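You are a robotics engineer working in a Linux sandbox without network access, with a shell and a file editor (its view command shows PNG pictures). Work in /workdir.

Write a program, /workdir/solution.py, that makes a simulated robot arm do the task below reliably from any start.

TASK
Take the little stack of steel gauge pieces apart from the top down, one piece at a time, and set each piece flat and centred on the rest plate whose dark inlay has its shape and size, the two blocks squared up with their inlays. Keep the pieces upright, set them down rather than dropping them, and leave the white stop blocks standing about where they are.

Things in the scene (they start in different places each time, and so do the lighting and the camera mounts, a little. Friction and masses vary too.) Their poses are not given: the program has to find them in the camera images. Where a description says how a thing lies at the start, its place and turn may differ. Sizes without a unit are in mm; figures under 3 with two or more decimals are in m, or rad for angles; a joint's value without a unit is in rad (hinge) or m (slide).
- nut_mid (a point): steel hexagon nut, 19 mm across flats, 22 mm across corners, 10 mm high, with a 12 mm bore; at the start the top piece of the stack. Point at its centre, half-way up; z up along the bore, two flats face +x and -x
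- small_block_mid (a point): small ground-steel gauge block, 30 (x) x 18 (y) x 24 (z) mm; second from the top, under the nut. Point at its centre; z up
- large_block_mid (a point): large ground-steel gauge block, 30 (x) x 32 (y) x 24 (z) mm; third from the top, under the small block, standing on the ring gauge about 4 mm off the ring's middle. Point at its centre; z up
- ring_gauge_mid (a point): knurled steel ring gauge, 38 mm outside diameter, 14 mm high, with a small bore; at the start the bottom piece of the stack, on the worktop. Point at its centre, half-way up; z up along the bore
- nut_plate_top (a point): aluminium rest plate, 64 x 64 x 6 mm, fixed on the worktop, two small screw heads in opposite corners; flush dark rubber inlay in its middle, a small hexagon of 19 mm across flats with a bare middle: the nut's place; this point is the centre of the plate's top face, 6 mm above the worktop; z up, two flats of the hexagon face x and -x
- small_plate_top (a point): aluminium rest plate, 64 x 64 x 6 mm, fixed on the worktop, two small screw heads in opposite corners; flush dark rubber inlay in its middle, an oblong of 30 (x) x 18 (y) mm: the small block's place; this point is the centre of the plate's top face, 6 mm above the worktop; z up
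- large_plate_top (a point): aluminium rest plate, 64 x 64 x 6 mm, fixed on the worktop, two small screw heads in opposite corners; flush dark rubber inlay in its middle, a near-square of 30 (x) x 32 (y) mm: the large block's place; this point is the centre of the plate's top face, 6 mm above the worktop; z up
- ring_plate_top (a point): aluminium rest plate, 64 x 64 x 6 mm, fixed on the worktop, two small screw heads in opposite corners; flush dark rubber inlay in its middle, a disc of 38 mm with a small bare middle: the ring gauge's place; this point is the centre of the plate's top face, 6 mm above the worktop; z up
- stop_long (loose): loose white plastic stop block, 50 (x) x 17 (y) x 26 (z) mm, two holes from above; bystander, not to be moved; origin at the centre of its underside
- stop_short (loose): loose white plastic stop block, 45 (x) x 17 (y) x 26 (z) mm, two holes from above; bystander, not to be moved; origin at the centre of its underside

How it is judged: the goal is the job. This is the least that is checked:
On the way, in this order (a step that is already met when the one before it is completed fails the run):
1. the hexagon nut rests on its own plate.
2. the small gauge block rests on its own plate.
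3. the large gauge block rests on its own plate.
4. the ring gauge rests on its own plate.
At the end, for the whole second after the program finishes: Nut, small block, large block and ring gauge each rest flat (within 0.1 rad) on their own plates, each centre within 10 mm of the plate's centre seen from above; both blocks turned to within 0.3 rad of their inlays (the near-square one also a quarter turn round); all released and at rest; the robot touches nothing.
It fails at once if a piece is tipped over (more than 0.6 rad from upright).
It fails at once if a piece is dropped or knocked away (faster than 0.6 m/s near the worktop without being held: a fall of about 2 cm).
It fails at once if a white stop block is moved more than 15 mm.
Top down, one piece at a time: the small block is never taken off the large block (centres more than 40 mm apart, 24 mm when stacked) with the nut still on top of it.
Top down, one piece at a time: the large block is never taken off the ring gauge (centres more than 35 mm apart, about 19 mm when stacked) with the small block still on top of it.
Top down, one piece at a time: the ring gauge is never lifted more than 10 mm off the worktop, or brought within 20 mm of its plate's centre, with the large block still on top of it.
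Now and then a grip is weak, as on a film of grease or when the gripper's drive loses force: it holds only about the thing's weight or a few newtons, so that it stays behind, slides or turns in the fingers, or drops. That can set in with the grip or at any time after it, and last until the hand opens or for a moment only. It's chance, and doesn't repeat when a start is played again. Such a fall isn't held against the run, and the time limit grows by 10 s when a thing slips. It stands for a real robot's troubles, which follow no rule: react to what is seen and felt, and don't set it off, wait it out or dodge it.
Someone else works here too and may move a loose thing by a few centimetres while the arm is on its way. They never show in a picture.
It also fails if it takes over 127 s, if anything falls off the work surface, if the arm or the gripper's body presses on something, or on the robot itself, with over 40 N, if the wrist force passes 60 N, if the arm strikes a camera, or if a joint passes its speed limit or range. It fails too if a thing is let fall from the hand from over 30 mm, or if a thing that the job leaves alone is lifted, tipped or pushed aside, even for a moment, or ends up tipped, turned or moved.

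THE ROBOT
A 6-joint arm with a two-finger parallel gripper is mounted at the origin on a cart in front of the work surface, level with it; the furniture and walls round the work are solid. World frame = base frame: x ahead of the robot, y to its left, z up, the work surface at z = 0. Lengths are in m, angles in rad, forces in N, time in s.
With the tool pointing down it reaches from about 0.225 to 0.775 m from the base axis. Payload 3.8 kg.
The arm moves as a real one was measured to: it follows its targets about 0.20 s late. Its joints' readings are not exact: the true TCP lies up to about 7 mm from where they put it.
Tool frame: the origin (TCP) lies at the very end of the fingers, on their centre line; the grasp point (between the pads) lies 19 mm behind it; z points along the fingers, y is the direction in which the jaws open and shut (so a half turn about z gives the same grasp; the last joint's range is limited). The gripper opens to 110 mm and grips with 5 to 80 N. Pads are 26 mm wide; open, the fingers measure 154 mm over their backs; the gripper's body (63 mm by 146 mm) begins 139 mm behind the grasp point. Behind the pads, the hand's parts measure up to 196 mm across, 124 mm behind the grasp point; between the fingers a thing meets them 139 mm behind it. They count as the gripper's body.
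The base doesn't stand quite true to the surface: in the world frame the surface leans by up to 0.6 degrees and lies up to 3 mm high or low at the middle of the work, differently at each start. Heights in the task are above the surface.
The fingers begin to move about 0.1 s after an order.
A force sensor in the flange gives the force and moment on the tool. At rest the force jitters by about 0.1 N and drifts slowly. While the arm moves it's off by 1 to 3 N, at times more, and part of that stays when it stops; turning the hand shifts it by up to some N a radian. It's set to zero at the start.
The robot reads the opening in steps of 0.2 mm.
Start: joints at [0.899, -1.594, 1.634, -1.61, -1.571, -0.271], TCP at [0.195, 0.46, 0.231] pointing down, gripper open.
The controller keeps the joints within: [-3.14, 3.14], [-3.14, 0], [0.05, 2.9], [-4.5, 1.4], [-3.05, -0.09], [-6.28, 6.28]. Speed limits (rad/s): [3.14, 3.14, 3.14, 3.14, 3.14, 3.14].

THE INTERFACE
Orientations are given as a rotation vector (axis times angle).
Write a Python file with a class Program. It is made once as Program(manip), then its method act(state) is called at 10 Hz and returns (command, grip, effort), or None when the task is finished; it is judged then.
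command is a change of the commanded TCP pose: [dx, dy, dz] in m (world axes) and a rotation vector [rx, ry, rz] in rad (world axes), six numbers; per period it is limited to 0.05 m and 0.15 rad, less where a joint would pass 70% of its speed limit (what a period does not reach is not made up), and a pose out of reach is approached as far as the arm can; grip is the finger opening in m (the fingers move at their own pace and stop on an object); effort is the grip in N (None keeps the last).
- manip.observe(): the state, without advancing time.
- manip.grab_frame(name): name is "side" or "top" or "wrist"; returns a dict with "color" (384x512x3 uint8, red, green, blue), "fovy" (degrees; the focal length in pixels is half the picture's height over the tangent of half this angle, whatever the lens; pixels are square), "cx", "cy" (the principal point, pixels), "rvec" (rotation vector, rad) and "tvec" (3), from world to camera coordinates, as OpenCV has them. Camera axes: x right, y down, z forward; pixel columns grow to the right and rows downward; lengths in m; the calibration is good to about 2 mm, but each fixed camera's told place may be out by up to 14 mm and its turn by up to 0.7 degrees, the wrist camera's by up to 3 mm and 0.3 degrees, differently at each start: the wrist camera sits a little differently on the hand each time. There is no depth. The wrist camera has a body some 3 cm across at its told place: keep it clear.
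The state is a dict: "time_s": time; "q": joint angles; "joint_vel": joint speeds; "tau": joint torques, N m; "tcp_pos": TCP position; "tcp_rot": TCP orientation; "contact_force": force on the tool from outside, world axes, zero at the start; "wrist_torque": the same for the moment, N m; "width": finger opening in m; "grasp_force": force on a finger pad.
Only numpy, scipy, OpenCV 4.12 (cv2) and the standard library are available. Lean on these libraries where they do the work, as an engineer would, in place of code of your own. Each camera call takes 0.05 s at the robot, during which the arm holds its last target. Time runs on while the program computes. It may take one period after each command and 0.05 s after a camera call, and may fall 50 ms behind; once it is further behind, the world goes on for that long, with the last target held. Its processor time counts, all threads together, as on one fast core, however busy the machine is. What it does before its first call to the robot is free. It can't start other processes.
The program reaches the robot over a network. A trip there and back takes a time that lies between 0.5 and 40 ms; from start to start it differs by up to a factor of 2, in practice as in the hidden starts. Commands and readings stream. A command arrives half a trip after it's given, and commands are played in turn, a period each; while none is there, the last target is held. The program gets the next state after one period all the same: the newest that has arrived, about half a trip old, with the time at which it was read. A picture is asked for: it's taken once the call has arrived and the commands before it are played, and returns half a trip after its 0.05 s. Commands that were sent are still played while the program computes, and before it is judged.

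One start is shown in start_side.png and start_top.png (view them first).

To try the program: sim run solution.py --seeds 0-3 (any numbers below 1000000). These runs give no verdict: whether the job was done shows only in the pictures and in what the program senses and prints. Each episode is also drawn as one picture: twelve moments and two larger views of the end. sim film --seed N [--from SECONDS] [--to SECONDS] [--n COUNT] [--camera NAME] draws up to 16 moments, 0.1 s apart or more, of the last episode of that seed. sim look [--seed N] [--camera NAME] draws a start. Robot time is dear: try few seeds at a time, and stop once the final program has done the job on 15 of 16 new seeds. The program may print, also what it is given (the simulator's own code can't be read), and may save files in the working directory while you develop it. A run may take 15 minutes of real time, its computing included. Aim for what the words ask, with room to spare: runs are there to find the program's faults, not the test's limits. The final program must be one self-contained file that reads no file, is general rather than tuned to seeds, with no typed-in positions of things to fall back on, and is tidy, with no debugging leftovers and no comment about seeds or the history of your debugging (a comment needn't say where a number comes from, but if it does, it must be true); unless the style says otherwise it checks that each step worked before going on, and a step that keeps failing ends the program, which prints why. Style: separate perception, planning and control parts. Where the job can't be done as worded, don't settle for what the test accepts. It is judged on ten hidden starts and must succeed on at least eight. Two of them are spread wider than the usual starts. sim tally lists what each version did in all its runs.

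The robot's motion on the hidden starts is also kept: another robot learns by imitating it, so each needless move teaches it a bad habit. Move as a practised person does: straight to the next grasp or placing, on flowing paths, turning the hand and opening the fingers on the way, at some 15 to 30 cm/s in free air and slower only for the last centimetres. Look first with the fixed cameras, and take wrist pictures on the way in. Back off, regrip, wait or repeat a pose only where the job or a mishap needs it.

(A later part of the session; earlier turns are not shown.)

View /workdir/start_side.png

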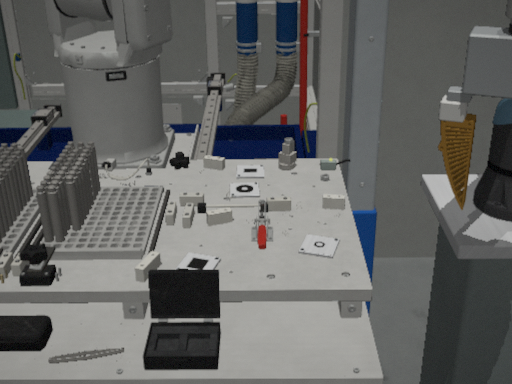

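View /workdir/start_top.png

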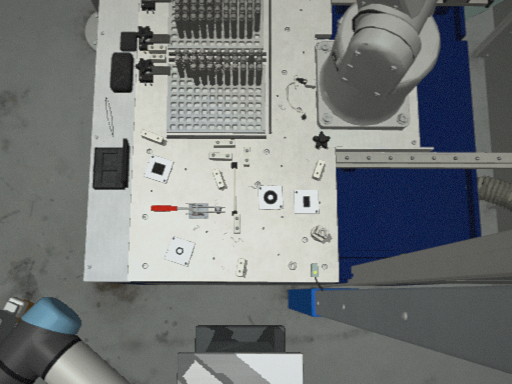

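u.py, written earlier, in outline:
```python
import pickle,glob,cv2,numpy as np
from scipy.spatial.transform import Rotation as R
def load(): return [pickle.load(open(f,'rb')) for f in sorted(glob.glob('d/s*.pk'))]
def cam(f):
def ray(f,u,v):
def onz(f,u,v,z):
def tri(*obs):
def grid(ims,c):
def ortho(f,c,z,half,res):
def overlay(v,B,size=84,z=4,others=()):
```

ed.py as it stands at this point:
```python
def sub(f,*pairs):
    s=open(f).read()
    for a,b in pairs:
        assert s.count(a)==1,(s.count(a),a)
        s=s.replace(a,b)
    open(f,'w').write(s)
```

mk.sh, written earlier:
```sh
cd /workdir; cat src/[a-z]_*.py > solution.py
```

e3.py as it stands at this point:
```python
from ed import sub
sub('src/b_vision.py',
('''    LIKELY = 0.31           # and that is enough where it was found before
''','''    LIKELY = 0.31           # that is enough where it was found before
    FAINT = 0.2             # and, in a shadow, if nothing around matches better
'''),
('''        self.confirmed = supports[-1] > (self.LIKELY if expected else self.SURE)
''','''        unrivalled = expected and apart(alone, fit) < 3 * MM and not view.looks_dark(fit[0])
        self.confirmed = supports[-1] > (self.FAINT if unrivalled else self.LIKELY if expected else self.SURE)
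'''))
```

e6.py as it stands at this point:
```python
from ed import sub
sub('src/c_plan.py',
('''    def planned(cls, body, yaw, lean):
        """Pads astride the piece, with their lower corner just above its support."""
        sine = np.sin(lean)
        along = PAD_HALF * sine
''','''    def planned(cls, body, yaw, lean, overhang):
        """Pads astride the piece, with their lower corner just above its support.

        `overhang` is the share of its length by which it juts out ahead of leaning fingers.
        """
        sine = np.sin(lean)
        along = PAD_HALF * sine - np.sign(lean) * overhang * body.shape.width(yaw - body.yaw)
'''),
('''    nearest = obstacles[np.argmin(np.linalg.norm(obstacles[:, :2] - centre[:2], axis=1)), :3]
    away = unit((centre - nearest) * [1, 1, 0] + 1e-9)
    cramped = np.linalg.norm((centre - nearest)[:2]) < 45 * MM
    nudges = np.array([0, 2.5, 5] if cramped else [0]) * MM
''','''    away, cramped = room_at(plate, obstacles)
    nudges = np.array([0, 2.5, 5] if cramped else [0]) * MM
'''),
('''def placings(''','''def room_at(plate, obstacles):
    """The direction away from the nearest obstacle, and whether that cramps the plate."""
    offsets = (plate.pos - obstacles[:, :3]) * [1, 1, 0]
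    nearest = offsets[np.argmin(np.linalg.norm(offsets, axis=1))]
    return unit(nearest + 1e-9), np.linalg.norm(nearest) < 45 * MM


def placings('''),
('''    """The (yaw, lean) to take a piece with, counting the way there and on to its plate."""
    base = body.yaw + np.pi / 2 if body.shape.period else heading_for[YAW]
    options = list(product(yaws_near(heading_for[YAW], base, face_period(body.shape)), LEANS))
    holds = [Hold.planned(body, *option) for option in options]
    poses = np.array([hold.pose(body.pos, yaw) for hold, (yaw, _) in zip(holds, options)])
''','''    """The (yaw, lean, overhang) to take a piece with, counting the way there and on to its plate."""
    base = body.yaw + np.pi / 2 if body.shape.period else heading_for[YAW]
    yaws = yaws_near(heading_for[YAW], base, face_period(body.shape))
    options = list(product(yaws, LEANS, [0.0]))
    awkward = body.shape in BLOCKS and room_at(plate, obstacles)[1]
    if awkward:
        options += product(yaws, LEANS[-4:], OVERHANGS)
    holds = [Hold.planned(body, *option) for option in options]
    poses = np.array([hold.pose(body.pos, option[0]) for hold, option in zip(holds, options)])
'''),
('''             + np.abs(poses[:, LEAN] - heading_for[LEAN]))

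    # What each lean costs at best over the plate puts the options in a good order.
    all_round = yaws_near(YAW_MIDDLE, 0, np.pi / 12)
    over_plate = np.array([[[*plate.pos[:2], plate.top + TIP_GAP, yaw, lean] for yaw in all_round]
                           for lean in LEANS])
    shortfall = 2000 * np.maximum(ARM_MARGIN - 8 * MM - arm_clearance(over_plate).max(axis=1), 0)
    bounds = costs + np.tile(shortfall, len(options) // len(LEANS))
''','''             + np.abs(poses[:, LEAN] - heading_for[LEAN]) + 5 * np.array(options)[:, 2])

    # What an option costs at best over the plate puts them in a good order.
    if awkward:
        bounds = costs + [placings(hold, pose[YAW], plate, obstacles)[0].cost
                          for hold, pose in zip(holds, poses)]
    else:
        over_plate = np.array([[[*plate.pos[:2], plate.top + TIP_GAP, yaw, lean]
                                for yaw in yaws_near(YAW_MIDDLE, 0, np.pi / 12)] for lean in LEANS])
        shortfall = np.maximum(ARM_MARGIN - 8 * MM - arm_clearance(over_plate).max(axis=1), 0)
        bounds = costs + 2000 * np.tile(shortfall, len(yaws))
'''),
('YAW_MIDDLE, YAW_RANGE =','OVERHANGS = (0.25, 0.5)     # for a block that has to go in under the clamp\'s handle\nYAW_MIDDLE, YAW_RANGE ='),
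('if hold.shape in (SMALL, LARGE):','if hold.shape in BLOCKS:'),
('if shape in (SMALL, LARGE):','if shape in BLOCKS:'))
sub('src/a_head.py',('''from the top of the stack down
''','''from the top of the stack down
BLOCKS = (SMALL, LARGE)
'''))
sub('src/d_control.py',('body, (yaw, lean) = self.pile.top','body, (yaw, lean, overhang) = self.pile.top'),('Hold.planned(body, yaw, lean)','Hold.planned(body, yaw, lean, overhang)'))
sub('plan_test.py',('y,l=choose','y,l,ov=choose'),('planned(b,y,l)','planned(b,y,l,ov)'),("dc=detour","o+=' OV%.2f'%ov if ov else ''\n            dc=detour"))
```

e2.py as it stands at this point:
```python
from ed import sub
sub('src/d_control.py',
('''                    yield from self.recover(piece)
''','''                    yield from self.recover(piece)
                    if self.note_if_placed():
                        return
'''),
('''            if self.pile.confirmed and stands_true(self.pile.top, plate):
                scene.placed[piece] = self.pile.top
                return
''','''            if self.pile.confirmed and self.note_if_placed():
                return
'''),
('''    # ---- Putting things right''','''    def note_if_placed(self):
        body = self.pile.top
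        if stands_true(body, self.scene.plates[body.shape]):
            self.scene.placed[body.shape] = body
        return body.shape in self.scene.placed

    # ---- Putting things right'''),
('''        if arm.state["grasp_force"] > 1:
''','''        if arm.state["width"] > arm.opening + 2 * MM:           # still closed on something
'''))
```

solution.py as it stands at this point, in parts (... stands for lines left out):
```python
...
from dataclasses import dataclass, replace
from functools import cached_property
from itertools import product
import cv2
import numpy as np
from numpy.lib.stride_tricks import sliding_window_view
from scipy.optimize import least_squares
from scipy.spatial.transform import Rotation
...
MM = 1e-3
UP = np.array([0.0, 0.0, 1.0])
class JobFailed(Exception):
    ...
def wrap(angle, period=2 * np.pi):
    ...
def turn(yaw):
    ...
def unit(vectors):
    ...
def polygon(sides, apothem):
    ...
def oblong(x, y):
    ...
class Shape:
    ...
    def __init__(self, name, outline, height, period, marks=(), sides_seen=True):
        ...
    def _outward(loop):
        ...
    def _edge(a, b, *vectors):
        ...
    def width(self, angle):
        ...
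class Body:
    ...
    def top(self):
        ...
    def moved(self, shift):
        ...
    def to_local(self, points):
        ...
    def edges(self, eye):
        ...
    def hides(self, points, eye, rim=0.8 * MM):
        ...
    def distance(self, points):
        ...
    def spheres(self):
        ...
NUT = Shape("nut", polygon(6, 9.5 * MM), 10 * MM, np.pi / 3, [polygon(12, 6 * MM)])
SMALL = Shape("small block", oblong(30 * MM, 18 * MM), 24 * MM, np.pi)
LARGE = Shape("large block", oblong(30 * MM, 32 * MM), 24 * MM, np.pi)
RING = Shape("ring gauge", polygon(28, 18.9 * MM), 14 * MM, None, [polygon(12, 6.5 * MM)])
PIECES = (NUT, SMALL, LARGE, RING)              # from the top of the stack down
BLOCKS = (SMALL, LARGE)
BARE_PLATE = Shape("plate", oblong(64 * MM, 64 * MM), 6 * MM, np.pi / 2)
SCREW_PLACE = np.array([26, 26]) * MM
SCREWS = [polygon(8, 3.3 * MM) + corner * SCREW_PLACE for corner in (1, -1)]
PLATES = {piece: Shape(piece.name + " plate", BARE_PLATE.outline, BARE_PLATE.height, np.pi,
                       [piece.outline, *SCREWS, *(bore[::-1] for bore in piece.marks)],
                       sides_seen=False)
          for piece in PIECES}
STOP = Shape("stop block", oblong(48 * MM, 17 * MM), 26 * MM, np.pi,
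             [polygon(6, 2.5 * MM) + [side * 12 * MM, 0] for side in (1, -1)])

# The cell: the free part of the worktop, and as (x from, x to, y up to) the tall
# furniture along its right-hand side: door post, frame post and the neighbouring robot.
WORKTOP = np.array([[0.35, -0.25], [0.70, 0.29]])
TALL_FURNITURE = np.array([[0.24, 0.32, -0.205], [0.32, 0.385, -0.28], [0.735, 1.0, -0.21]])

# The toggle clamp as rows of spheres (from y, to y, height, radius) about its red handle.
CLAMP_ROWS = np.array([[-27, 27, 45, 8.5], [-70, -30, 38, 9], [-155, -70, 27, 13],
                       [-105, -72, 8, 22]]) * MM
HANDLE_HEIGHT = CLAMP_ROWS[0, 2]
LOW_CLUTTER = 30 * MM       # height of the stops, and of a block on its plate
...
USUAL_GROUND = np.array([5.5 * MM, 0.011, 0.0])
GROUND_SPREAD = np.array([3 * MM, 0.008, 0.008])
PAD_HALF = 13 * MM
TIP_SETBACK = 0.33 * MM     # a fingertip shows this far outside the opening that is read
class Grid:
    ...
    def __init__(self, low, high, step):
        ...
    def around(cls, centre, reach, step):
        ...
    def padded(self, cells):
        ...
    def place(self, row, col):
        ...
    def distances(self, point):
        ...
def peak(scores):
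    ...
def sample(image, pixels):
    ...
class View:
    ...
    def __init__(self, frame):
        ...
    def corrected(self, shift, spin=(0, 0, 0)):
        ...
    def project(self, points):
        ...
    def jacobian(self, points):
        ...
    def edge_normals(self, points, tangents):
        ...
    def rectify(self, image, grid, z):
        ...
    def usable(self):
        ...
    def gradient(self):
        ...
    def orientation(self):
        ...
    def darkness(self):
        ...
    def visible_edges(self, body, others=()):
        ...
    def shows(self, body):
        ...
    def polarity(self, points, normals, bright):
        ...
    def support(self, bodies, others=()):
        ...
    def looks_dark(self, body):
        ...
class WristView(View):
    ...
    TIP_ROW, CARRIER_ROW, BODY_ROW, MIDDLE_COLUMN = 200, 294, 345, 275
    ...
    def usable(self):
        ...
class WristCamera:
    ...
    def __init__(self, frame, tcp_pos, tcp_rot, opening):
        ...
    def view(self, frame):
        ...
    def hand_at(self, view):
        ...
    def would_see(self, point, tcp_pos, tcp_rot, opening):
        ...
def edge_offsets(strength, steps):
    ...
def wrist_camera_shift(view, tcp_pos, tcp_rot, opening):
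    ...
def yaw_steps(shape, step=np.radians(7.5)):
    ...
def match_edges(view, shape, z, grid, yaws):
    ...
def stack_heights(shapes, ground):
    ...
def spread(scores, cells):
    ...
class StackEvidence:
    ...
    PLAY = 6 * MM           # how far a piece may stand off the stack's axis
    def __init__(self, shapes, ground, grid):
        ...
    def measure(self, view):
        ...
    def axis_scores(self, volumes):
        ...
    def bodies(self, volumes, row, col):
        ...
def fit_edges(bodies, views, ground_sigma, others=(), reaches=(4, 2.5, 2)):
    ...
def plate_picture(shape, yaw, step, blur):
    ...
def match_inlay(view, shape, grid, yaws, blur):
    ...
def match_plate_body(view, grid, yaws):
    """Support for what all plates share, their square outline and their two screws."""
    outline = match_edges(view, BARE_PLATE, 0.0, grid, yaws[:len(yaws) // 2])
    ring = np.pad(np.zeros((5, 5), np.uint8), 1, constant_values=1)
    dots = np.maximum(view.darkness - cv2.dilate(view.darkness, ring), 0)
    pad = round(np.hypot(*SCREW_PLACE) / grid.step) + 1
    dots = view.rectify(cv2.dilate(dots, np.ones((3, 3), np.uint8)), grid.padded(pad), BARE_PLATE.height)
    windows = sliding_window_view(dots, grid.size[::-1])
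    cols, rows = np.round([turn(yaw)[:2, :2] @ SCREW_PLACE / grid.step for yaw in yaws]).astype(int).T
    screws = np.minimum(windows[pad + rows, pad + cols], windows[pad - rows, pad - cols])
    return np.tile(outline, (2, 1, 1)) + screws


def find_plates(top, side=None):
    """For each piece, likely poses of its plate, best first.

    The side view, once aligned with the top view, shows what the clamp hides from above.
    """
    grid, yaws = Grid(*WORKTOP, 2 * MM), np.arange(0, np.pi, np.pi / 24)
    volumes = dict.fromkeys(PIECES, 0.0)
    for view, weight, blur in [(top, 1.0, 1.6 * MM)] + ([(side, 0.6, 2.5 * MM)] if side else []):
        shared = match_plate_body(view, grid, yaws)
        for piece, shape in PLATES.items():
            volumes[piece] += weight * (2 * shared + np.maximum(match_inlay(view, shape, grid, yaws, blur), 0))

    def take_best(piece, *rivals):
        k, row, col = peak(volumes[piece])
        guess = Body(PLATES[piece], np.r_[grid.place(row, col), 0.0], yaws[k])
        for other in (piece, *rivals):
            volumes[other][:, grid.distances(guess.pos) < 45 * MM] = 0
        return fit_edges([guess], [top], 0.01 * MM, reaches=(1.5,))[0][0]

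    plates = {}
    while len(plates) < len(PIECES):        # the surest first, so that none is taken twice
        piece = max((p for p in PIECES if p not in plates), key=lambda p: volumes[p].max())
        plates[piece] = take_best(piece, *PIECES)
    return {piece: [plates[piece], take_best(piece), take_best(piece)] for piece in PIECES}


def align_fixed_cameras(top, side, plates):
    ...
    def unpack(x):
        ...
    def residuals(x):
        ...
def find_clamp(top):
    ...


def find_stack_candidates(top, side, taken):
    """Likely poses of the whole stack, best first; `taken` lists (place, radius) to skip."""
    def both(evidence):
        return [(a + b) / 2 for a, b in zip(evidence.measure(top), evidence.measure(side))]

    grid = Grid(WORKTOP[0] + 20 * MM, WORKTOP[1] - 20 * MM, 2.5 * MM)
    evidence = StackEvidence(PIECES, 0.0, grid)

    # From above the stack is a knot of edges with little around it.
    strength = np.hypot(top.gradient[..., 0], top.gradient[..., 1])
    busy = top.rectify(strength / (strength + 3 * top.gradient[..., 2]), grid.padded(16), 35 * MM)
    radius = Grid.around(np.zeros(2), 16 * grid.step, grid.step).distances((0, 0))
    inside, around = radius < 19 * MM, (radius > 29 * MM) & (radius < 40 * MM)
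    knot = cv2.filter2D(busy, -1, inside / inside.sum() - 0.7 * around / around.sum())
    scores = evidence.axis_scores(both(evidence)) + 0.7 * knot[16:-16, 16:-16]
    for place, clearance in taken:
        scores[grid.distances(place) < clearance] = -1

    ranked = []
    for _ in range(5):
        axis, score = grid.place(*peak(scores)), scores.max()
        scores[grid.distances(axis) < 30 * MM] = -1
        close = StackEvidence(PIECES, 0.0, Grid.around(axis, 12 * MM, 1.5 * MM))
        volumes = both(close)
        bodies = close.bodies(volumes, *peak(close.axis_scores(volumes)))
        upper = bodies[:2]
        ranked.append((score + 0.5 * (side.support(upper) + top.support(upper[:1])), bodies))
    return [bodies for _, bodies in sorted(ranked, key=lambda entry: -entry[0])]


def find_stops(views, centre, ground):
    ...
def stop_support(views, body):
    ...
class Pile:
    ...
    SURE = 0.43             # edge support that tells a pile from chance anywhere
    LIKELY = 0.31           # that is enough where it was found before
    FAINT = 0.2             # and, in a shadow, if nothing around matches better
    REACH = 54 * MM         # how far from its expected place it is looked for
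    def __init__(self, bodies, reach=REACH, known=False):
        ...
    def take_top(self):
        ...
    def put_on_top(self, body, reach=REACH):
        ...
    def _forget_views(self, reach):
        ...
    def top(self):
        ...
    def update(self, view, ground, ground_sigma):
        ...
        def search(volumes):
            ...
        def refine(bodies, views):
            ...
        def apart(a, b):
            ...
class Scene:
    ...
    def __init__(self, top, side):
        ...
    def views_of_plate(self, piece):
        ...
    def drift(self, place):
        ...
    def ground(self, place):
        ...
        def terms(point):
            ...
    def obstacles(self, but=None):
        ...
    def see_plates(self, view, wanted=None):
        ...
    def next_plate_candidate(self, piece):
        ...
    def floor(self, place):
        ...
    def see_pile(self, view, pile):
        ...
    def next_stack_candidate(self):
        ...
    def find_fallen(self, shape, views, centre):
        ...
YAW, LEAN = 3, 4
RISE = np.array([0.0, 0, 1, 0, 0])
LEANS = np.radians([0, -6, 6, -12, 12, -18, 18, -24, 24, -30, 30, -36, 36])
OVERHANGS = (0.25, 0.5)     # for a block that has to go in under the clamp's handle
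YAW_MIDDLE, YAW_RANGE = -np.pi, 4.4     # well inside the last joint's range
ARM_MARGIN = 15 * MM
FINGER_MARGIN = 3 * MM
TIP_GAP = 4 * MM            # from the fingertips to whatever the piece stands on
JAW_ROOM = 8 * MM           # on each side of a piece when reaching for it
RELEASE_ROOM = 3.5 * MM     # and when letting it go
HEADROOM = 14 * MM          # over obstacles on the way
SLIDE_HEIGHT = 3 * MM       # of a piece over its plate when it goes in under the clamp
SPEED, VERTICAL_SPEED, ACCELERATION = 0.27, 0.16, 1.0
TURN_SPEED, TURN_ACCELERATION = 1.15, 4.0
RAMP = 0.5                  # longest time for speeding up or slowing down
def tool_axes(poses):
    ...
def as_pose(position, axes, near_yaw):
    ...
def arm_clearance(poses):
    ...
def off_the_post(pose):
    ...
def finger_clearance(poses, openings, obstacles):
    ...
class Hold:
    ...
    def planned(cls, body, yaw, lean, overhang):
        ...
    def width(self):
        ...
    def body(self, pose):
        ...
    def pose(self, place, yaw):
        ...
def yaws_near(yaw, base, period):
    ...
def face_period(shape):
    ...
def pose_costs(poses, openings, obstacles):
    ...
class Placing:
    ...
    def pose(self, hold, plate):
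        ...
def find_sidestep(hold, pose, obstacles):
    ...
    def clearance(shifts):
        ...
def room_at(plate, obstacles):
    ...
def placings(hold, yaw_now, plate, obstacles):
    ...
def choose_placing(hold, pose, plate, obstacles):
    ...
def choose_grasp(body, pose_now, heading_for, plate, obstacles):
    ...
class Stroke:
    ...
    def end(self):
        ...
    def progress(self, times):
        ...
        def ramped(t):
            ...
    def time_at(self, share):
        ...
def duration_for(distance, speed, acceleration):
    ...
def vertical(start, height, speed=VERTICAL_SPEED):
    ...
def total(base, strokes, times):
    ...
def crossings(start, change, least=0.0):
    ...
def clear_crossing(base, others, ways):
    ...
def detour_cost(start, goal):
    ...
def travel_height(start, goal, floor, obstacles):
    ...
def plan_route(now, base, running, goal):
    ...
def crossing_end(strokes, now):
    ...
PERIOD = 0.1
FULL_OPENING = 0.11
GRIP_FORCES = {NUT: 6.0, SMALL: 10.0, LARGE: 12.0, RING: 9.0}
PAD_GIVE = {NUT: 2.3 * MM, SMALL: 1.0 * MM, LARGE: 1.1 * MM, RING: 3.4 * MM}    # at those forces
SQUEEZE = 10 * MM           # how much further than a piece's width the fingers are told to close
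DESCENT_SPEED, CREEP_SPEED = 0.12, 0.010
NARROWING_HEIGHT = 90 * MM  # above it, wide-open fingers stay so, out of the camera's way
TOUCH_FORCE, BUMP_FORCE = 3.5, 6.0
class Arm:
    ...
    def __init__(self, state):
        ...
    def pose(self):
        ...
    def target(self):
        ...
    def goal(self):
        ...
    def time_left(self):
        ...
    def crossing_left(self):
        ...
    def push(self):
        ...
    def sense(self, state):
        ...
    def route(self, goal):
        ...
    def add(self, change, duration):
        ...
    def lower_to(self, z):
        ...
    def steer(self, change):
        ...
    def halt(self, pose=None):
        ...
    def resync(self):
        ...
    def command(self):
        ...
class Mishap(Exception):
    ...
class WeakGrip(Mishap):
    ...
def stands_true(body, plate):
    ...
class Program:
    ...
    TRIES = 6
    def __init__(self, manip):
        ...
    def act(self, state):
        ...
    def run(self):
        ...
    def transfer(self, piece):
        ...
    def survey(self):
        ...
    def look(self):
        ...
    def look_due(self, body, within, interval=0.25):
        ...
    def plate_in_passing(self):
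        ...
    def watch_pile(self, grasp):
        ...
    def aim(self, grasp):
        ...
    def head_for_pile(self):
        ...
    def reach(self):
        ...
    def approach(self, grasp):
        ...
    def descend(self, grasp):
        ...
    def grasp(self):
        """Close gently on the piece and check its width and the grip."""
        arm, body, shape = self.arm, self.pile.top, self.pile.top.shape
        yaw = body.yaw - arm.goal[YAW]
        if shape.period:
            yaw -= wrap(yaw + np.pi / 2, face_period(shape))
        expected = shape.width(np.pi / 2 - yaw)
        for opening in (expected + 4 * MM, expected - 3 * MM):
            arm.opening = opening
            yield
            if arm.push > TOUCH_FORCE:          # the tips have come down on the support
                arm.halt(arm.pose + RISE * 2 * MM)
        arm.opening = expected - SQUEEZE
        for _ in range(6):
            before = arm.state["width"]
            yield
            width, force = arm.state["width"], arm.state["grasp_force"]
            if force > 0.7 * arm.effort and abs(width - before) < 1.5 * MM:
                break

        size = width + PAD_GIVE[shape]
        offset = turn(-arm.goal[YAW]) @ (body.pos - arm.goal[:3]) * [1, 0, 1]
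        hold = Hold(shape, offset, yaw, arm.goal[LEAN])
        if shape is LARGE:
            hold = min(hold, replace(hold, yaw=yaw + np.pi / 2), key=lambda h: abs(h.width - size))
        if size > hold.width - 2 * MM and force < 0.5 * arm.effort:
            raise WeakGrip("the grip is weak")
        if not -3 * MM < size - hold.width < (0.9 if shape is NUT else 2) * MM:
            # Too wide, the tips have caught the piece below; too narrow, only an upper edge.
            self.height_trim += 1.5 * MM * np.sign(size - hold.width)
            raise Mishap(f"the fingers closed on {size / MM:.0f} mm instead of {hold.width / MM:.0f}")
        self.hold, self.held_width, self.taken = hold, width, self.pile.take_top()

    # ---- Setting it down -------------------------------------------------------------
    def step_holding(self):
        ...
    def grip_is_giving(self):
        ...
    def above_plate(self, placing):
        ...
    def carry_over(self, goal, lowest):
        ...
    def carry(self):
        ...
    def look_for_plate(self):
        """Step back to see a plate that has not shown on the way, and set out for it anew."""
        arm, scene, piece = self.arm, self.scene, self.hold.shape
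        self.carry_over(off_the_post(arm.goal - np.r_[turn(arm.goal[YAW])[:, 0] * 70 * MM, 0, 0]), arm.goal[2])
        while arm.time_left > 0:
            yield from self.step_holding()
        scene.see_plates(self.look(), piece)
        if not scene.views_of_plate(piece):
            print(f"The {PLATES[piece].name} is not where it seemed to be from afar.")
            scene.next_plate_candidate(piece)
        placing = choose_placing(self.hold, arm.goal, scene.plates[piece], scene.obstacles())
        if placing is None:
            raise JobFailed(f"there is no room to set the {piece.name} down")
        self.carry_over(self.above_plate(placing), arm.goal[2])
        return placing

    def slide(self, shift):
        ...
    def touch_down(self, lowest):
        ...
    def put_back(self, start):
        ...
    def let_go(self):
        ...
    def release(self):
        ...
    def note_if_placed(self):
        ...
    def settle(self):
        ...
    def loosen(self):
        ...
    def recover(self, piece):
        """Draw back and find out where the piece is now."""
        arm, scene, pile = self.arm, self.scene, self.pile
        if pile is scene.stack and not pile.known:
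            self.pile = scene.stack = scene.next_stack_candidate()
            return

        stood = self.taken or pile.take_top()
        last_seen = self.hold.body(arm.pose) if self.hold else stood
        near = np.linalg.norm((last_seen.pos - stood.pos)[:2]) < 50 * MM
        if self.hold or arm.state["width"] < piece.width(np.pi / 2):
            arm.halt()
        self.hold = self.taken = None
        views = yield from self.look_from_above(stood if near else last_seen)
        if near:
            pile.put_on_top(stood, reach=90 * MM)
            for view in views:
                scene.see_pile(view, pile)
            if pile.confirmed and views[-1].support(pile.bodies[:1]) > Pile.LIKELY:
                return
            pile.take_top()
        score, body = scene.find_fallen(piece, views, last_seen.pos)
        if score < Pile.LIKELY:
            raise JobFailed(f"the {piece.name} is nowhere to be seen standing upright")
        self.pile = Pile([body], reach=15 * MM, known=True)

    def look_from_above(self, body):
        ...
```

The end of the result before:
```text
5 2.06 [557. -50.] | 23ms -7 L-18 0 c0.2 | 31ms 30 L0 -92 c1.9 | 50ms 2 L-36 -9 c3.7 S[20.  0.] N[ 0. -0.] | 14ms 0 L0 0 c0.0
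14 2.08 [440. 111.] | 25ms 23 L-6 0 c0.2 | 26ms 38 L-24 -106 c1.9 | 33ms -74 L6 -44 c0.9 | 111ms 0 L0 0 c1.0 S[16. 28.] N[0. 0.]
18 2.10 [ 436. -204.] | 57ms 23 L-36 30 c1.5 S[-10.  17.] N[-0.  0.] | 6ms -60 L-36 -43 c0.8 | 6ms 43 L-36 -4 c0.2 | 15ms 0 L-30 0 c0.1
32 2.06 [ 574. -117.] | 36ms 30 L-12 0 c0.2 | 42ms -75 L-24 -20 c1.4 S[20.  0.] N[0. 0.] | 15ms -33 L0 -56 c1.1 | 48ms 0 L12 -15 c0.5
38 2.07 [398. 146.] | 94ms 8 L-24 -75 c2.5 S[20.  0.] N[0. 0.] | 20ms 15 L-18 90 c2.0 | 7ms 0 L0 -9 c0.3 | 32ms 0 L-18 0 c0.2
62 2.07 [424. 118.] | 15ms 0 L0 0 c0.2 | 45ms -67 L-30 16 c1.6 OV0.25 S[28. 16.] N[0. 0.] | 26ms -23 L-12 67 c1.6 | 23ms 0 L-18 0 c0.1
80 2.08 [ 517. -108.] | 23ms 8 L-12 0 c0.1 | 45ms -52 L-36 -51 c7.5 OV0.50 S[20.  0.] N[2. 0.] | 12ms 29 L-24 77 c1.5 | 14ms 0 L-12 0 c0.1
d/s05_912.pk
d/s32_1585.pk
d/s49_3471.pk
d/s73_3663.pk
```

```bash
cd /workdir; S=$(python3 - <<'E'
import glob
F=sorted(glob.glob('d/s*.pk'));N=sorted(F[36:76],key=lambda f:int(f.split('_')[1][:-3]))
print(','.join(str(100+N.index(F[i])) for i in (38,62)))
E
); echo $S; sim run dev.py --seeds 40,$S | grep -v drawn
```

```text
103,125
seed 40: ran (30.77 s, 0.84 s of it while the program computed)
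  peaks (forces smoothed over 0.04 s; joint_speed as a share of its limit): {'wrist_N': 13.04, 'joint_speed': 0.49}
  printed:
    /workdir/r/224901_4184.pk
       z plane 5.7+-0.8 free 3.7
    5.0 grasp nut [ 529.7 -106.8   67.6] yaw -145 lean -6 w 16.7/19.0 f 6.0 sup [0.45, 0.47, 0.48] pl 3 stops 0
    7.6   set dz -1.5 yaw -160 nv 5 seen [0.6 0.1] -3 sup 0.57
    11.2 grasp small block [ 529.5 -104.3   45.5] yaw -167 lean -36 w 16.1/18.0 f 10.0 sup [0.5, 0.5, 0.45] pl 3 stops 0
    14.7   set dz 1.6 yaw -207 nv 3 seen [3.3 0.9] -1 sup 0.58
    19.2 grasp large block [ 529.5 -104.6   21.5] yaw -76 lean -18 w 28.6/30.0 f 12.0 sup [0.54, 0.72, 0.68] pl 4 stops 0
    21.3   set dz -1.4 yaw -102 nv 3 seen [0.5 0.9] -0 sup 0.81
    24.7 s, ring gauge: the grip is weak.
    25.5 grasp ring gauge [ 525.4 -105.1    7.4] yaw -102 lean -6 w 33.2/37.9 f 9.3 sup [0.64, 0.46, 0.62, 0.68] pl 4 stops 0
    28.1   set dz 2.0 yaw -102 nv 5 seen [ 0.4 -1.3] 22 sup 0.58
    All four pieces are on their plates.
seed 103: ran (33.94 s, 0.86 s of it while the program computed)
  peaks (forces smoothed over 0.04 s; joint_speed as a share of its limit): {'wrist_N': 15.57, 'joint_speed': 0.29}
  printed:
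    /workdir/r/224901_4187.pk
       z plane 3.2+-1.9 free 2.3
    4.3 grasp nut [558.5 265.7  64.8] yaw -159 lean -12 w 16.5/19.0 f 6.0 sup [0.59, 0.66, 0.66, 0.66] pl 1 stops 0
    7.9   set dz -1.3 yaw -159 nv 3 seen [0.8 0.4] 39 sup 0.59
    12.2 grasp small block [559.7 266.3  40.3] yaw -38 lean -24 w 28.6/30.0 f 10.0 sup [0.64, 0.8, 0.71] pl 4 stops 0
    16.0   set dz -2.3 yaw -74 nv 3 seen [-0.6  1.4] -1 sup 0.67
    20.5 grasp large block [558.8 267.6  15.9] yaw -119 lean 0 w 31.0/32.0 f 12.0 sup [0.42, 0.68, 0.63, 0.58] pl 4 stops 0
    23.9   set dz -1.3 yaw -207 nv 5 seen [ 0.8 -0.2] 0 sup 0.87
    28.1 grasp ring gauge [555.2 263.3   2. ] yaw -177 lean 0 w 35.0/37.9 f 9.2 sup [0.59, 0.68, 0.65, 0.71] pl 4 stops 0
    31.3   set dz -1.4 yaw -177 nv 5 seen [ 0.6 -0.1] -13 sup 0.72
    All four pieces are on their plates.
seed 125: ran (30.57 s, 0.83 s of it while the program computed)
  peaks (forces smoothed over 0.04 s; joint_speed as a share of its limit): {'wrist_N': 11.64, 'joint_speed': 0.43}
  printed:
    /workdir/r/224901_4185.pk
       z plane 3.9+-1.6 free 2.4
    4.0 grasp nut [434.  121.2  65.7] yaw -189 lean 0 w 16.5/19.0 f 6.1 sup [0.53, 0.55, 0.59] pl 1 stops 0
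    7.2   set dz 1.0 yaw -189 nv 4 seen [ 0.3 -0.1] -3 sup 0.65
    11.0 grasp small block [434.9 120.4  41. ] yaw -112 lean -30 w 16.1/18.0 f 10.0 sup [0.74, 0.77, 0.54] pl 4 stops 0
    14.7   set dz -0.5 yaw -164 nv 5 seen [0.6 0. ] 0 sup 0.58
    18.6 grasp large block [435.9 119.8  17.6] yaw -209 lean -12 w 28.8/30.0 f 12.0 sup [0.64, 0.54, 0.59, 0.58] pl 4 stops 0
    21.3   set dz 1.7 yaw -121 nv 2 seen [ 0.5 -0.1] -1 sup 0.66
    24.9 grasp ring gauge [434.2 116.7   3.5] yaw -121 lean -18 w 34.5/37.9 f 9.0 sup [0.55, 0.74, 0.76, 0.75] pl 4 stops 0
    27.9   set dz 0.4 yaw -121 nv 4 seen [0.5 0.4] -24 sup 0.75
    All four pieces are on their plates.
3 run
```

```bash
cd /workdir; python3 - <<'E'
from u import *
from solution import *
D=load();P=[];S=[];C=[]
for d in D:
    sc=Scene(View(d['top']),View(d['side']));P+=[p.pos[:2] for p in sc.plates.values()];S.append(sc.stack.bodies[-1].pos[:2]);C.append(sc._clamp[4,:2])
for X in(P,S,C):print((np.percentile(X,[0,2,98,100],axis=0).T*1e3).round())
d=D[0];v=View(d['top']);g=Grid(np.array([.28,-.33]),np.array([.8,.38]),.0007);im=v.rectify(v.rgb,g,0.).copy()
q=lambda p:tuple(((np.array(p)-g.low)/g.step).astype(int).tolist())
for p in P:cv2.circle(im,q(p),3,(0,0,255),-1)
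for p in S:cv2.circle(im,q(p),4,(0,170,0),-1)
cv2.rectangle(im,q(WORKTOP[0]),q(WORKTOP[1]),(255,0,0));cv2.imwrite('w.png',im[::-1,:,::-1])
E
```

View /workdir/w.png

```text
[[ 376.  396.  643.  677.]
 [-218. -205.  247.  253.]]
[[ 372.  393.  654.  668.]
 [-221. -211.  250.  272.]]
[[505. 506. 527. 529.]
 [182. 186. 209. 209.]]
```

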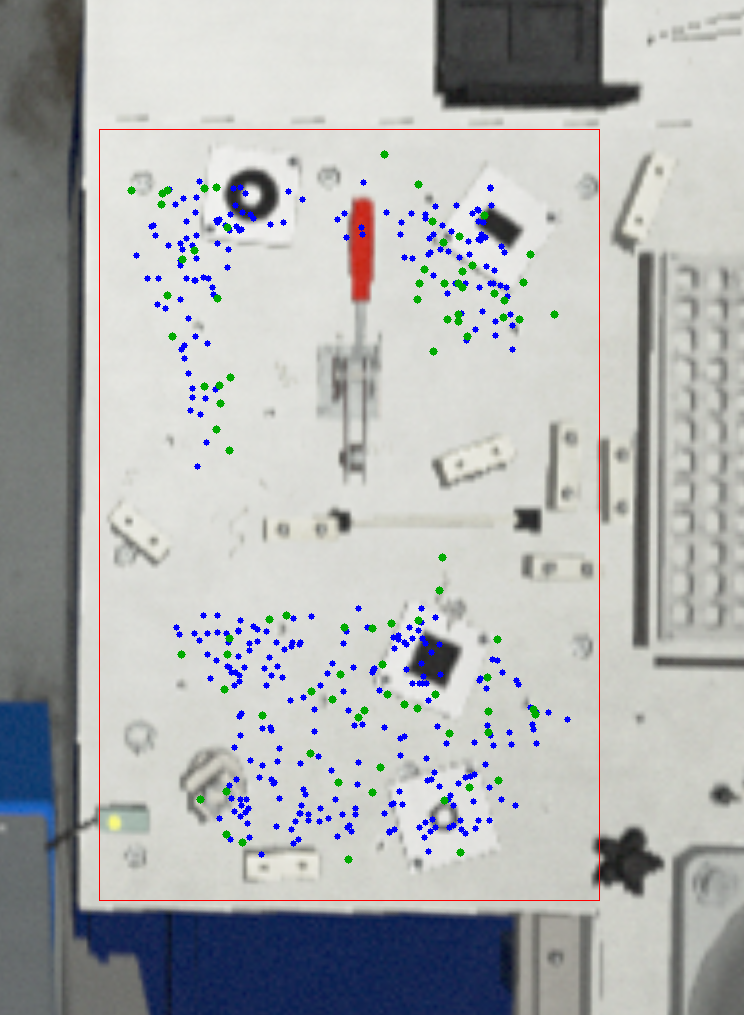

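```bash
cd /workdir; cp solution.py old.py; python3 - <<'E'
from ed import sub
sub('src/b_vision.py',('Grid(WORKTOP[0] + 20 * MM, WORKTOP[1] - 20 * MM, 2.5 * MM)','Grid(WORKTOP[0] + 5 * MM, WORKTOP[1] - 5 * MM, 2.5 * MM)'))
sub('src/a_head.py',('[[0.35, -0.25], [0.70, 0.29]]','[[0.35, -0.25], [0.71, 0.29]]'))
E
sh mk.sh; python3 - <<'E'
from u import *
import solution as A, old as B
for k,d in enumerate(load()):
    a,b=[M.Scene(M.View(d['top']),M.View(d['side'])) for M in(A,B)]
    e=[np.linalg.norm(x.pos-y.pos) for x,y in zip([a.stack.top,*a.plates.values()],[b.stack.top,*b.plates.values()])]
    if max(e)>.004:print(k,np.round(e,3))
E
```

```bash
cd /workdir; awk 'length>110{print FNR": "length}' solution.py; python3 - <<'E'
import ast,re
s=open('/workdir/solution.py').read();t=ast.parse(s)
names=set()
for n in ast.walk(t):
    if isinstance(n,(ast.FunctionDef,ast.ClassDef)):names.add(n.name)
    if isinstance(n,ast.Name) and isinstance(n.ctx,ast.Store):names.add(n.id)
    if isinstance(n,ast.Attribute) and isinstance(n.ctx,ast.Store):names.add(n.attr)
print([n for n in names if len(re.findall(r'\b%s\b'%n,s))<2])
for f in ast.walk(t):
    if isinstance(f,ast.FunctionDef):
        st={n.id for n in ast.walk(f) if isinstance(n,ast.Name) and isinstance(n.ctx,ast.Store)}|{a.arg for a in f.args.args};ld={n.id for n in ast.walk(f) if isinstance(n,ast.Name) and isinstance(n.ctx,ast.Load)}
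        if st-ld-{'_','self'}:print(f.name,st-ld)
E
```

```text
590: 111
1642: 111
['act']
```

```bash
cd /workdir; cat > e7.py <<'E'
from ed import sub
sub('src/d_control.py',
('''        if pile is scene.stack and not pile.known:
            self.pile = scene.stack = scene.next_stack_candidate()
            return

''',''),
('''                return
            pile.take_top()
''','''                return
            if not pile.known:
                self.pile = scene.stack = scene.next_stack_candidate()
                return
            pile.take_top()
'''),
('''        self.carry_over(off_the_post(arm.goal - np.r_[turn(arm.goal[YAW])[:, 0] * 70 * MM, 0, 0]), arm.goal[2])
''','''        back = turn(arm.goal[YAW]) @ [-70 * MM, 0, 0]
        self.carry_over(off_the_post(arm.goal + np.r_[back, 0, 0]), arm.goal[2])
'''))
sub('src/b_vision.py',('''            volumes[piece] += weight * (2 * shared + np.maximum(match_inlay(view, shape, grid, yaws, blur), 0))
''','''            inlay = np.maximum(match_inlay(view, shape, grid, yaws, blur), 0)
            volumes[piece] += weight * (inlay + 2 * shared)
'''),
('''    """Support for what all plates share, their square outline and their two screws."""''','''    """Support for what all plates share, square outline and screws, for yaws over half a turn."""'''))
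E
python3 e7.py; sh mk.sh; sed -n '/^class Mishap/,$p' solution.py
```

```text
class Mishap(Exception):
    """A step went wrong in a way that another try may put right."""


class WeakGrip(Mishap):
    """The grip gave way with the piece still in its place between the fingers."""


def stands_true(body, plate):
    """Whether a piece is centred on its plate and, if a block, squared up with the inlay."""
    period = {SMALL: np.pi, LARGE: np.pi / 2}.get(body.shape)
    return (np.linalg.norm((body.pos - plate.pos)[:2]) < 6.5 * MM
            and (period is None or abs(wrap(body.yaw - plate.yaw, period)) < 0.15))


class Program:
    """Runs the job as a generator that yields once for each control period."""
    TRIES = 6

    def __init__(self, manip):
        self.manip = manip
        self.arm = self.camera = self.scene = None
        self.pile = None            # what the piece in turn is the top of
        self.hold = None            # how it sits in the hand
        self.taken = None           # where it stood when it was lifted
        self.held_width = self.height_trim = 0.0
        self.last_look = -np.inf
        self.job = self.run()

    def act(self, state):
        if self.arm is None:
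            self.arm = Arm(state)
        self.arm.sense(state)
        try:
            next(self.job)
        except StopIteration:
            return None
        except JobFailed as failure:
            print(f"Stopping: {failure}.")
            return None
        return self.arm.command()

    def run(self):
        self.survey()
        for piece in PIECES:
            yield from self.transfer(piece)
        yield from self.settle()
        print("All four pieces are on their plates.")

    def transfer(self, piece):
        """Move the top piece of the stack to its plate, trying again after a mishap."""
        self.pile, self.arm.effort, self.height_trim = self.scene.stack, GRIP_FORCES[piece], 0.0
        astride = False
        for _ in range(self.TRIES):
            try:
                yield from self.loosen() if astride else self.reach()
                yield from self.grasp()
                yield from self.carry()
                yield from self.release()
                return
            except Mishap as mishap:
                print(f"{self.arm.state['time_s']:.1f} s, {piece.name}: {mishap}.")
                astride = isinstance(mishap, WeakGrip) and not astride
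                if not astride:
                    yield from self.recover(piece)
                    if self.note_if_placed():
                        return
        raise JobFailed(f"the {piece.name} could not be placed in {self.TRIES} tries")

    # ---- Looking ---------------------------------------------------------------------

    def survey(self):
        top, side, wrist = (self.manip.grab_frame(name) for name in ("top", "side", "wrist"))
        pose = self.arm.pose
        self.camera = WristCamera(wrist, pose[:3], tool_axes(pose), self.arm.opening)
        self.scene = Scene(View(top), View(side))

    def look(self):
        self.last_look = self.arm.clock
        view = self.camera.view(self.manip.grab_frame("wrist"))
        if self.hold:
            view.held = self.hold.body(as_pose(*self.camera.hand_at(view), YAW_MIDDLE))
        return view

    def look_due(self, body, within, interval=0.25):
        """Whether a picture taken now would show a body from near enough to be of use."""
        pose = self.arm.pose
        return (self.arm.clock - self.last_look > interval
                and np.linalg.norm((pose[:3] - body.pos)[:2]) < within
                and self.camera.would_see(np.r_[body.pos[:2], body.top - 5 * MM], pose[:3],
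                                          tool_axes(pose), self.arm.state["width"]))

    def plate_in_passing(self):
        """Whether a picture taken now would show a plate that has had few views."""
        scene = self.scene
        return any(self.look_due(plate, 0.42, 0.45) for piece, plate in scene.plates.items()
                   if piece not in scene.placed and scene.views_of_plate(piece) < 2)

    def watch_pile(self, grasp):
        """Take a picture if one is due. True if the grasp has to be chosen anew."""
        scene, pile, before = self.scene, self.pile, self.pile.top
        if not (self.look_due(before, 0.16 if pile.known else 0.25) or self.plate_in_passing()):
            return False
        view, was_known, was_confirmed = self.look(), pile.known, pile.confirmed
        scene.see_plates(view)
        scene.see_pile(view, pile)
        if not pile.confirmed:
            return False
        body = pile.top
        moved = np.linalg.norm((body.pos - before.pos)[:2]) > 6 * MM
        turned = body.shape.period and abs(wrap(body.yaw - before.yaw, face_period(body.shape))) > 0.3
        ground = scene.ground(body.pos)[0]
        if (moved or not was_confirmed) and body.pos[2] + TIP_GAP < ground + LOW_CLUTTER:
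            scene.stops = find_stops([view], body.pos, ground)
            hold, pose = self.aim(grasp)
            if finger_clearance(pose, hold.width + 2 * JAW_ROOM, scene.obstacles(but=pile)) < 5 * MM:
                return True
        return moved or turned or not was_known

    # ---- Taking a piece --------------------------------------------------------------

    def aim(self, grasp):
        """The hold and the pose that a grasp comes to with the pile as last seen."""
        body, (yaw, lean, overhang) = self.pile.top, grasp
        if body.shape.period:
            yaw += wrap(body.yaw + np.pi / 2 - yaw, face_period(body.shape))
        hold = Hold.planned(body, yaw, lean, overhang)
        return hold, hold.pose(body.pos + UP * self.height_trim, yaw)

    def head_for_pile(self):
        """Choose a grasp and set out for the point above it."""
        arm, scene, body = self.arm, self.scene, self.pile.top
        obstacles, heading_for = scene.obstacles(but=self.pile), arm.goal
        if arm.clock == 0:          # turned so, the camera looks along the work past the fingers
            heading_for[YAW] = YAW_MIDDLE
        grasp = choose_grasp(body, arm.target, heading_for, scene.plates[body.shape], obstacles)
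        _, goal = self.aim(grasp)
        tips = max(travel_height(arm.target, goal, scene.ground(body.pos)[0], obstacles),
                   body.top + (20 * MM if scene.placed else 36 * MM))
        goal[2] = tips + PAD_HALF * np.abs(np.sin([arm.target[LEAN], goal[LEAN]])).max()
        arm.route(goal)
        return grasp

    def reach(self):
        """Bring the open fingers astride the top piece, looking at it on the way."""
        for _ in range(4):
            grasp = yield from self.approach(self.head_for_pile())
            if (yield from self.descend(grasp)):
                return
            self.arm.halt()
        raise Mishap("it does not stay in one place")

    def approach(self, grasp):
        """Follow the route until the pile is surely seen and it is time to go down."""
        arm, pile, waited = self.arm, self.pile, 0
        for _ in range(120):
            hold, goal = self.aim(grasp)
            drop = max(arm.goal[2] - goal[2], 30 * MM)
            free_share = (drop - pile.top.shape.height - 2 * MM) / drop
            lead = min(0.5, 0.1 + vertical(0.0, drop, DESCENT_SPEED).time_at(free_share))
            if arm.crossing_left < 1.0:
                arm.opening = max(arm.opening, hold.width + 2 * JAW_ROOM)
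            if pile.steady and arm.crossing_left < lead:
                return grasp
            waited = waited + 1 if arm.time_left <= 0 else 0
            if waited > 12:
                break
            yield
            if self.watch_pile(grasp):
                grasp = self.head_for_pile()
            elif pile.confirmed:
                arm.steer((self.aim(grasp)[1] - arm.goal) * [1, 1, 0, 1, 1])
        raise Mishap("it is not where it was expected")

    def descend(self, grasp):
        """Go down astride the piece. False if it turns out to be somewhere else."""
        arm, late, (hold, goal) = self.arm, 0, self.aim(grasp)
        arm.lower_to(goal[2])
        while arm.time_left > 0 or np.linalg.norm((arm.pose - arm.goal)[:3]) > 4 * MM:
            if arm.target[2] < NARROWING_HEIGHT or arm.time_left < 0.3:
                arm.opening = hold.width + 2 * JAW_ROOM
            yield
            if arm.push > BUMP_FORCE:
                early = arm.pose[2] - arm.goal[2]
                arm.halt(arm.pose + RISE * 2.5 * MM)
                if early > 5 * MM:
                    raise Mishap("the fingers met something on the way down")
                break
            if arm.time_left > 0.25:
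                if self.watch_pile(grasp):
                    return False
                arm.steer(self.aim(grasp)[1] - arm.goal)
            late = late + 1 if arm.time_left <= 0 else 0
            if late > 8:
                arm.resync()
                raise Mishap("the hand did not arrive")
        return True

    def grasp(self):
        """Close gently on the piece and check its width and the grip."""
        arm, body, shape = self.arm, self.pile.top, self.pile.top.shape
        yaw = body.yaw - arm.goal[YAW]
        if shape.period:
            yaw -= wrap(yaw + np.pi / 2, face_period(shape))
        expected = shape.width(np.pi / 2 - yaw)
        for opening in (expected + 4 * MM, expected - 3 * MM):
            arm.opening = opening
            yield
            if arm.push > TOUCH_FORCE:          # the tips have come down on the support
                arm.halt(arm.pose + RISE * 2 * MM)
        arm.opening = expected - SQUEEZE
        for _ in range(6):
            before = arm.state["width"]
            yield
            width, force = arm.state["width"], arm.state["grasp_force"]
            if force > 0.7 * arm.effort and abs(width - before) < 1.5 * MM:
                break

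        size = width + PAD_GIVE[shape]
        offset = turn(-arm.goal[YAW]) @ (body.pos - arm.goal[:3]) * [1, 0, 1]
        hold = Hold(shape, offset, yaw, arm.goal[LEAN])
        if shape is LARGE:
            hold = min(hold, replace(hold, yaw=yaw + np.pi / 2), key=lambda h: abs(h.width - size))
        if size > hold.width - 2 * MM and force < 0.5 * arm.effort:
            raise WeakGrip("the grip is weak")
        if not -3 * MM < size - hold.width < (0.9 if shape is NUT else 2) * MM:
            # Too wide, the tips have caught the piece below; too narrow, only an upper edge.
            self.height_trim += 1.5 * MM * np.sign(size - hold.width)
            raise Mishap(f"the fingers closed on {size / MM:.0f} mm instead of {hold.width / MM:.0f}")
        self.hold, self.held_width, self.taken = hold, width, self.pile.take_top()

    # ---- Setting it down -------------------------------------------------------------

    def step_holding(self):
        """Let one period pass and make sure that the piece is still between the fingers."""
        yield
        if self.arm.state["width"] < self.arm.opening + 2 * MM:
            raise Mishap("it slipped out of the fingers")

    def grip_is_giving(self):
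        state = self.arm.state
        return state["width"] < self.held_width - 1.2 * MM or state["grasp_force"] < 0.75 * self.arm.effort

    def above_plate(self, placing):
        """The pose to lower the held piece to, with the plate as last seen."""
        pose = placing.pose(self.hold, self.scene.plates[self.hold.shape])
        return pose + np.r_[placing.sidestep + UP * SLIDE_HEIGHT, 0, 0]

    def carry_over(self, goal, lowest):
        """Set out for the point above a goal, with the held piece clear of what is on the way."""
        arm, scene = self.arm, self.scene
        underside = travel_height(arm.goal, goal, scene.ground(goal)[0], scene.obstacles())
        arm.route(np.r_[goal[:2], max(underside - self.hold.offset[2], lowest), goal[YAW:]])

    def carry(self):
        """Take the piece to its plate and lower it until it is felt to stand there."""
        arm, scene, start, piece = self.arm, self.scene, self.arm.goal, self.hold.shape
        placing = choose_placing(self.hold, start, scene.plates[piece], scene.obstacles())
        if placing is None:
            yield from self.let_go()
            raise Mishap("this grasp leaves no room at the plate")

        self.carry_over(self.above_plate(placing), start[2] + piece.height + 4 * MM)
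        lowering = False
        while not lowering or arm.time_left > 0.15:
            if not lowering and arm.crossing_left < 0.4 and scene.views_of_plate(piece):
                arm.lower_to(self.above_plate(placing)[2])
                lowering = True
            elif not lowering and arm.time_left <= 0:
                placing = yield from self.look_for_plate()
            yield from self.step_holding()
            if self.grip_is_giving() and not lowering and np.linalg.norm((arm.pose - start)[:2]) < 8 * MM:
                yield from self.put_back(start)
                raise WeakGrip("the grip gave way, so it was put back")
            if lowering and arm.pose[2] - arm.goal[2] < 25 * MM and arm.push > BUMP_FORCE:
                break
            in_time = not lowering or arm.time_left > 0.4
            if in_time and (self.look_due(scene.plates[piece], 0.1) or self.plate_in_passing()):
                scene.see_plates(self.look(), piece)
                arm.steer((self.above_plate(placing) - arm.goal) * [1, 1, lowering, 1, 1])

        if placing.sidestep.any():
            yield from self.slide(-placing.sidestep)
        if not (yield from self.touch_down(self.above_plate(placing)[2] - SLIDE_HEIGHT - 10 * MM)):
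            raise JobFailed(f"nothing is felt under the {piece.name}")

    def look_for_plate(self):
        """Step back to see a plate that has not shown on the way, and set out for it anew."""
        arm, scene, piece = self.arm, self.scene, self.hold.shape
        back = turn(arm.goal[YAW]) @ [-70 * MM, 0, 0]
        self.carry_over(off_the_post(arm.goal + np.r_[back, 0, 0]), arm.goal[2])
        while arm.time_left > 0:
            yield from self.step_holding()
        scene.see_plates(self.look(), piece)
        if not scene.views_of_plate(piece):
            print(f"The {PLATES[piece].name} is not where it seemed to be from afar.")
            scene.next_plate_candidate(piece)
        placing = choose_placing(self.hold, arm.goal, scene.plates[piece], scene.obstacles())
        if placing is None:
            raise JobFailed(f"there is no room to set the {piece.name} down")
        self.carry_over(self.above_plate(placing), arm.goal[2])
        return placing

    def slide(self, shift):
        """Move the held piece sideways just above its plate."""
        arm = self.arm
        arm.add(np.r_[shift, 0, 0], duration_for(np.linalg.norm(shift), 0.07, ACCELERATION))
        while arm.time_left > 0.15:
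            yield from self.step_holding()

    def touch_down(self, lowest):
        """Creep down until the held piece is felt to stand. False if it is not by `lowest`."""
        arm = self.arm
        while arm.push < TOUCH_FORCE:
            if arm.pose[2] < lowest + 0.5 * MM:
                return False
            arm.add(RISE * max(-CREEP_SPEED * PERIOD, lowest - arm.goal[2]), PERIOD)
            yield from self.step_holding()
        arm.halt(arm.goal + RISE * (arm.pose[2] + 0.4 * MM - arm.goal[2]))
        return True

    def put_back(self, start):
        """Return a piece that has slid in the fingers to where it was taken from."""
        arm = self.arm
        arm.halt()
        aside = (start - arm.goal) * [1, 1, 0, 1, 1]
        if np.linalg.norm(aside[:2]) > 0.3 * MM:
            arm.add(aside, 0.4)
        while arm.time_left > 0:
            yield from self.step_holding()
        arm.lower_to(min(arm.goal[2], start[2] + 8 * MM))
        while arm.time_left > 0 and arm.push < BUMP_FORCE:
            yield from self.step_holding()
        yield from self.touch_down(start[2])

    def let_go(self):
        """Open a little and start to draw back along the fingers."""
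        arm, width = self.arm, self.hold.width
        yield
        arm.opening = width + 2 * RELEASE_ROOM
        for _ in range(6):
            yield
            if arm.state["width"] > width + RELEASE_ROOM:
                break
        self.hold = None
        rise, back = LOW_CLUTTER + HEADROOM + 10 * MM, -tool_axes(arm.goal)[:, 2]
        arm.add(np.r_[back * rise / back[2], 0, 0], duration_for(rise, VERTICAL_SPEED, ACCELERATION))
        while arm.time_left > 0.35:
            yield

    def release(self):
        """Let go and check, while drawing back, how the piece stands."""
        scene, piece = self.scene, self.hold.shape
        plate, body = scene.plates[piece], self.hold.body(self.arm.goal)
        self.pile = Pile([body.moved(UP * (plate.top - body.pos[2]))], reach=24 * MM, known=True)
        self.taken = None
        yield from self.let_go()
        for _ in range(3):
            scene.see_pile(self.look(), self.pile)
            if self.pile.confirmed and self.note_if_placed():
                return
            yield
            yield
        raise Mishap("it is not seen standing true on its plate")

    def note_if_placed(self):
        body = self.pile.top
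        if stands_true(body, self.scene.plates[body.shape]):
            self.scene.placed[body.shape] = body
        return body.shape in self.scene.placed

    # ---- Putting things right --------------------------------------------------------

    def settle(self):
        arm = self.arm
        while arm.time_left > 0:
            yield
        for _ in range(8):
            if np.linalg.norm((arm.pose - arm.goal)[:3]) < 1 * MM:
                return
            yield

    def loosen(self):
        """Open the fingers where they are, ready to take the piece afresh."""
        arm = self.arm
        arm.opening = arm.state["width"] + 2 * JAW_ROOM
        for _ in range(3):
            yield
        if self.hold:
            arm.lower_to(self.taken.pos[2] - self.hold.offset[2])
            self.pile.put_on_top(self.taken)
            self.hold = self.taken = None
            yield from self.settle()

    def recover(self, piece):
        """Draw back and find out where the piece is now."""
        arm, scene, pile = self.arm, self.scene, self.pile
        stood = self.taken or pile.take_top()
        last_seen = self.hold.body(arm.pose) if self.hold else stood
        near = np.linalg.norm((last_seen.pos - stood.pos)[:2]) < 50 * MM
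        if self.hold or arm.state["width"] < piece.width(np.pi / 2):
            arm.halt()
        self.hold = self.taken = None
        views = yield from self.look_from_above(stood if near else last_seen)
        if near:
            pile.put_on_top(stood, reach=90 * MM)
            for view in views:
                scene.see_pile(view, pile)
            if pile.confirmed and views[-1].support(pile.bodies[:1]) > Pile.LIKELY:
                return
            if not pile.known:
                self.pile = scene.stack = scene.next_stack_candidate()
                return
            pile.take_top()
        score, body = scene.find_fallen(piece, views, last_seen.pos)
        if score < Pile.LIKELY:
            raise JobFailed(f"the {piece.name} is nowhere to be seen standing upright")
        self.pile = Pile([body], reach=15 * MM, known=True)

    def look_from_above(self, body):
        """Rise over a body's place, open the fingers wide and return two views of it."""
        arm, scene = self.arm, self.scene
        tips = max(scene.ground(body.pos)[0] + 85 * MM, body.top + 35 * MM)
        if arm.state["width"] > arm.opening + 2 * MM:           # still closed on something
            arm.opening = arm.state["width"] + 3 * RELEASE_ROOM
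            yield
            yield
        arm.route(off_the_post(np.r_[body.pos[:2], tips, arm.goal[YAW:]]))
        while arm.time_left > 0:
            if arm.pose[2] > tips - 40 * MM:
                arm.opening = FULL_OPENING
            yield
        arm.opening = FULL_OPENING
        yield
        yield
        first = self.look()
        yield from self.settle()
        return [first, self.look()]
```

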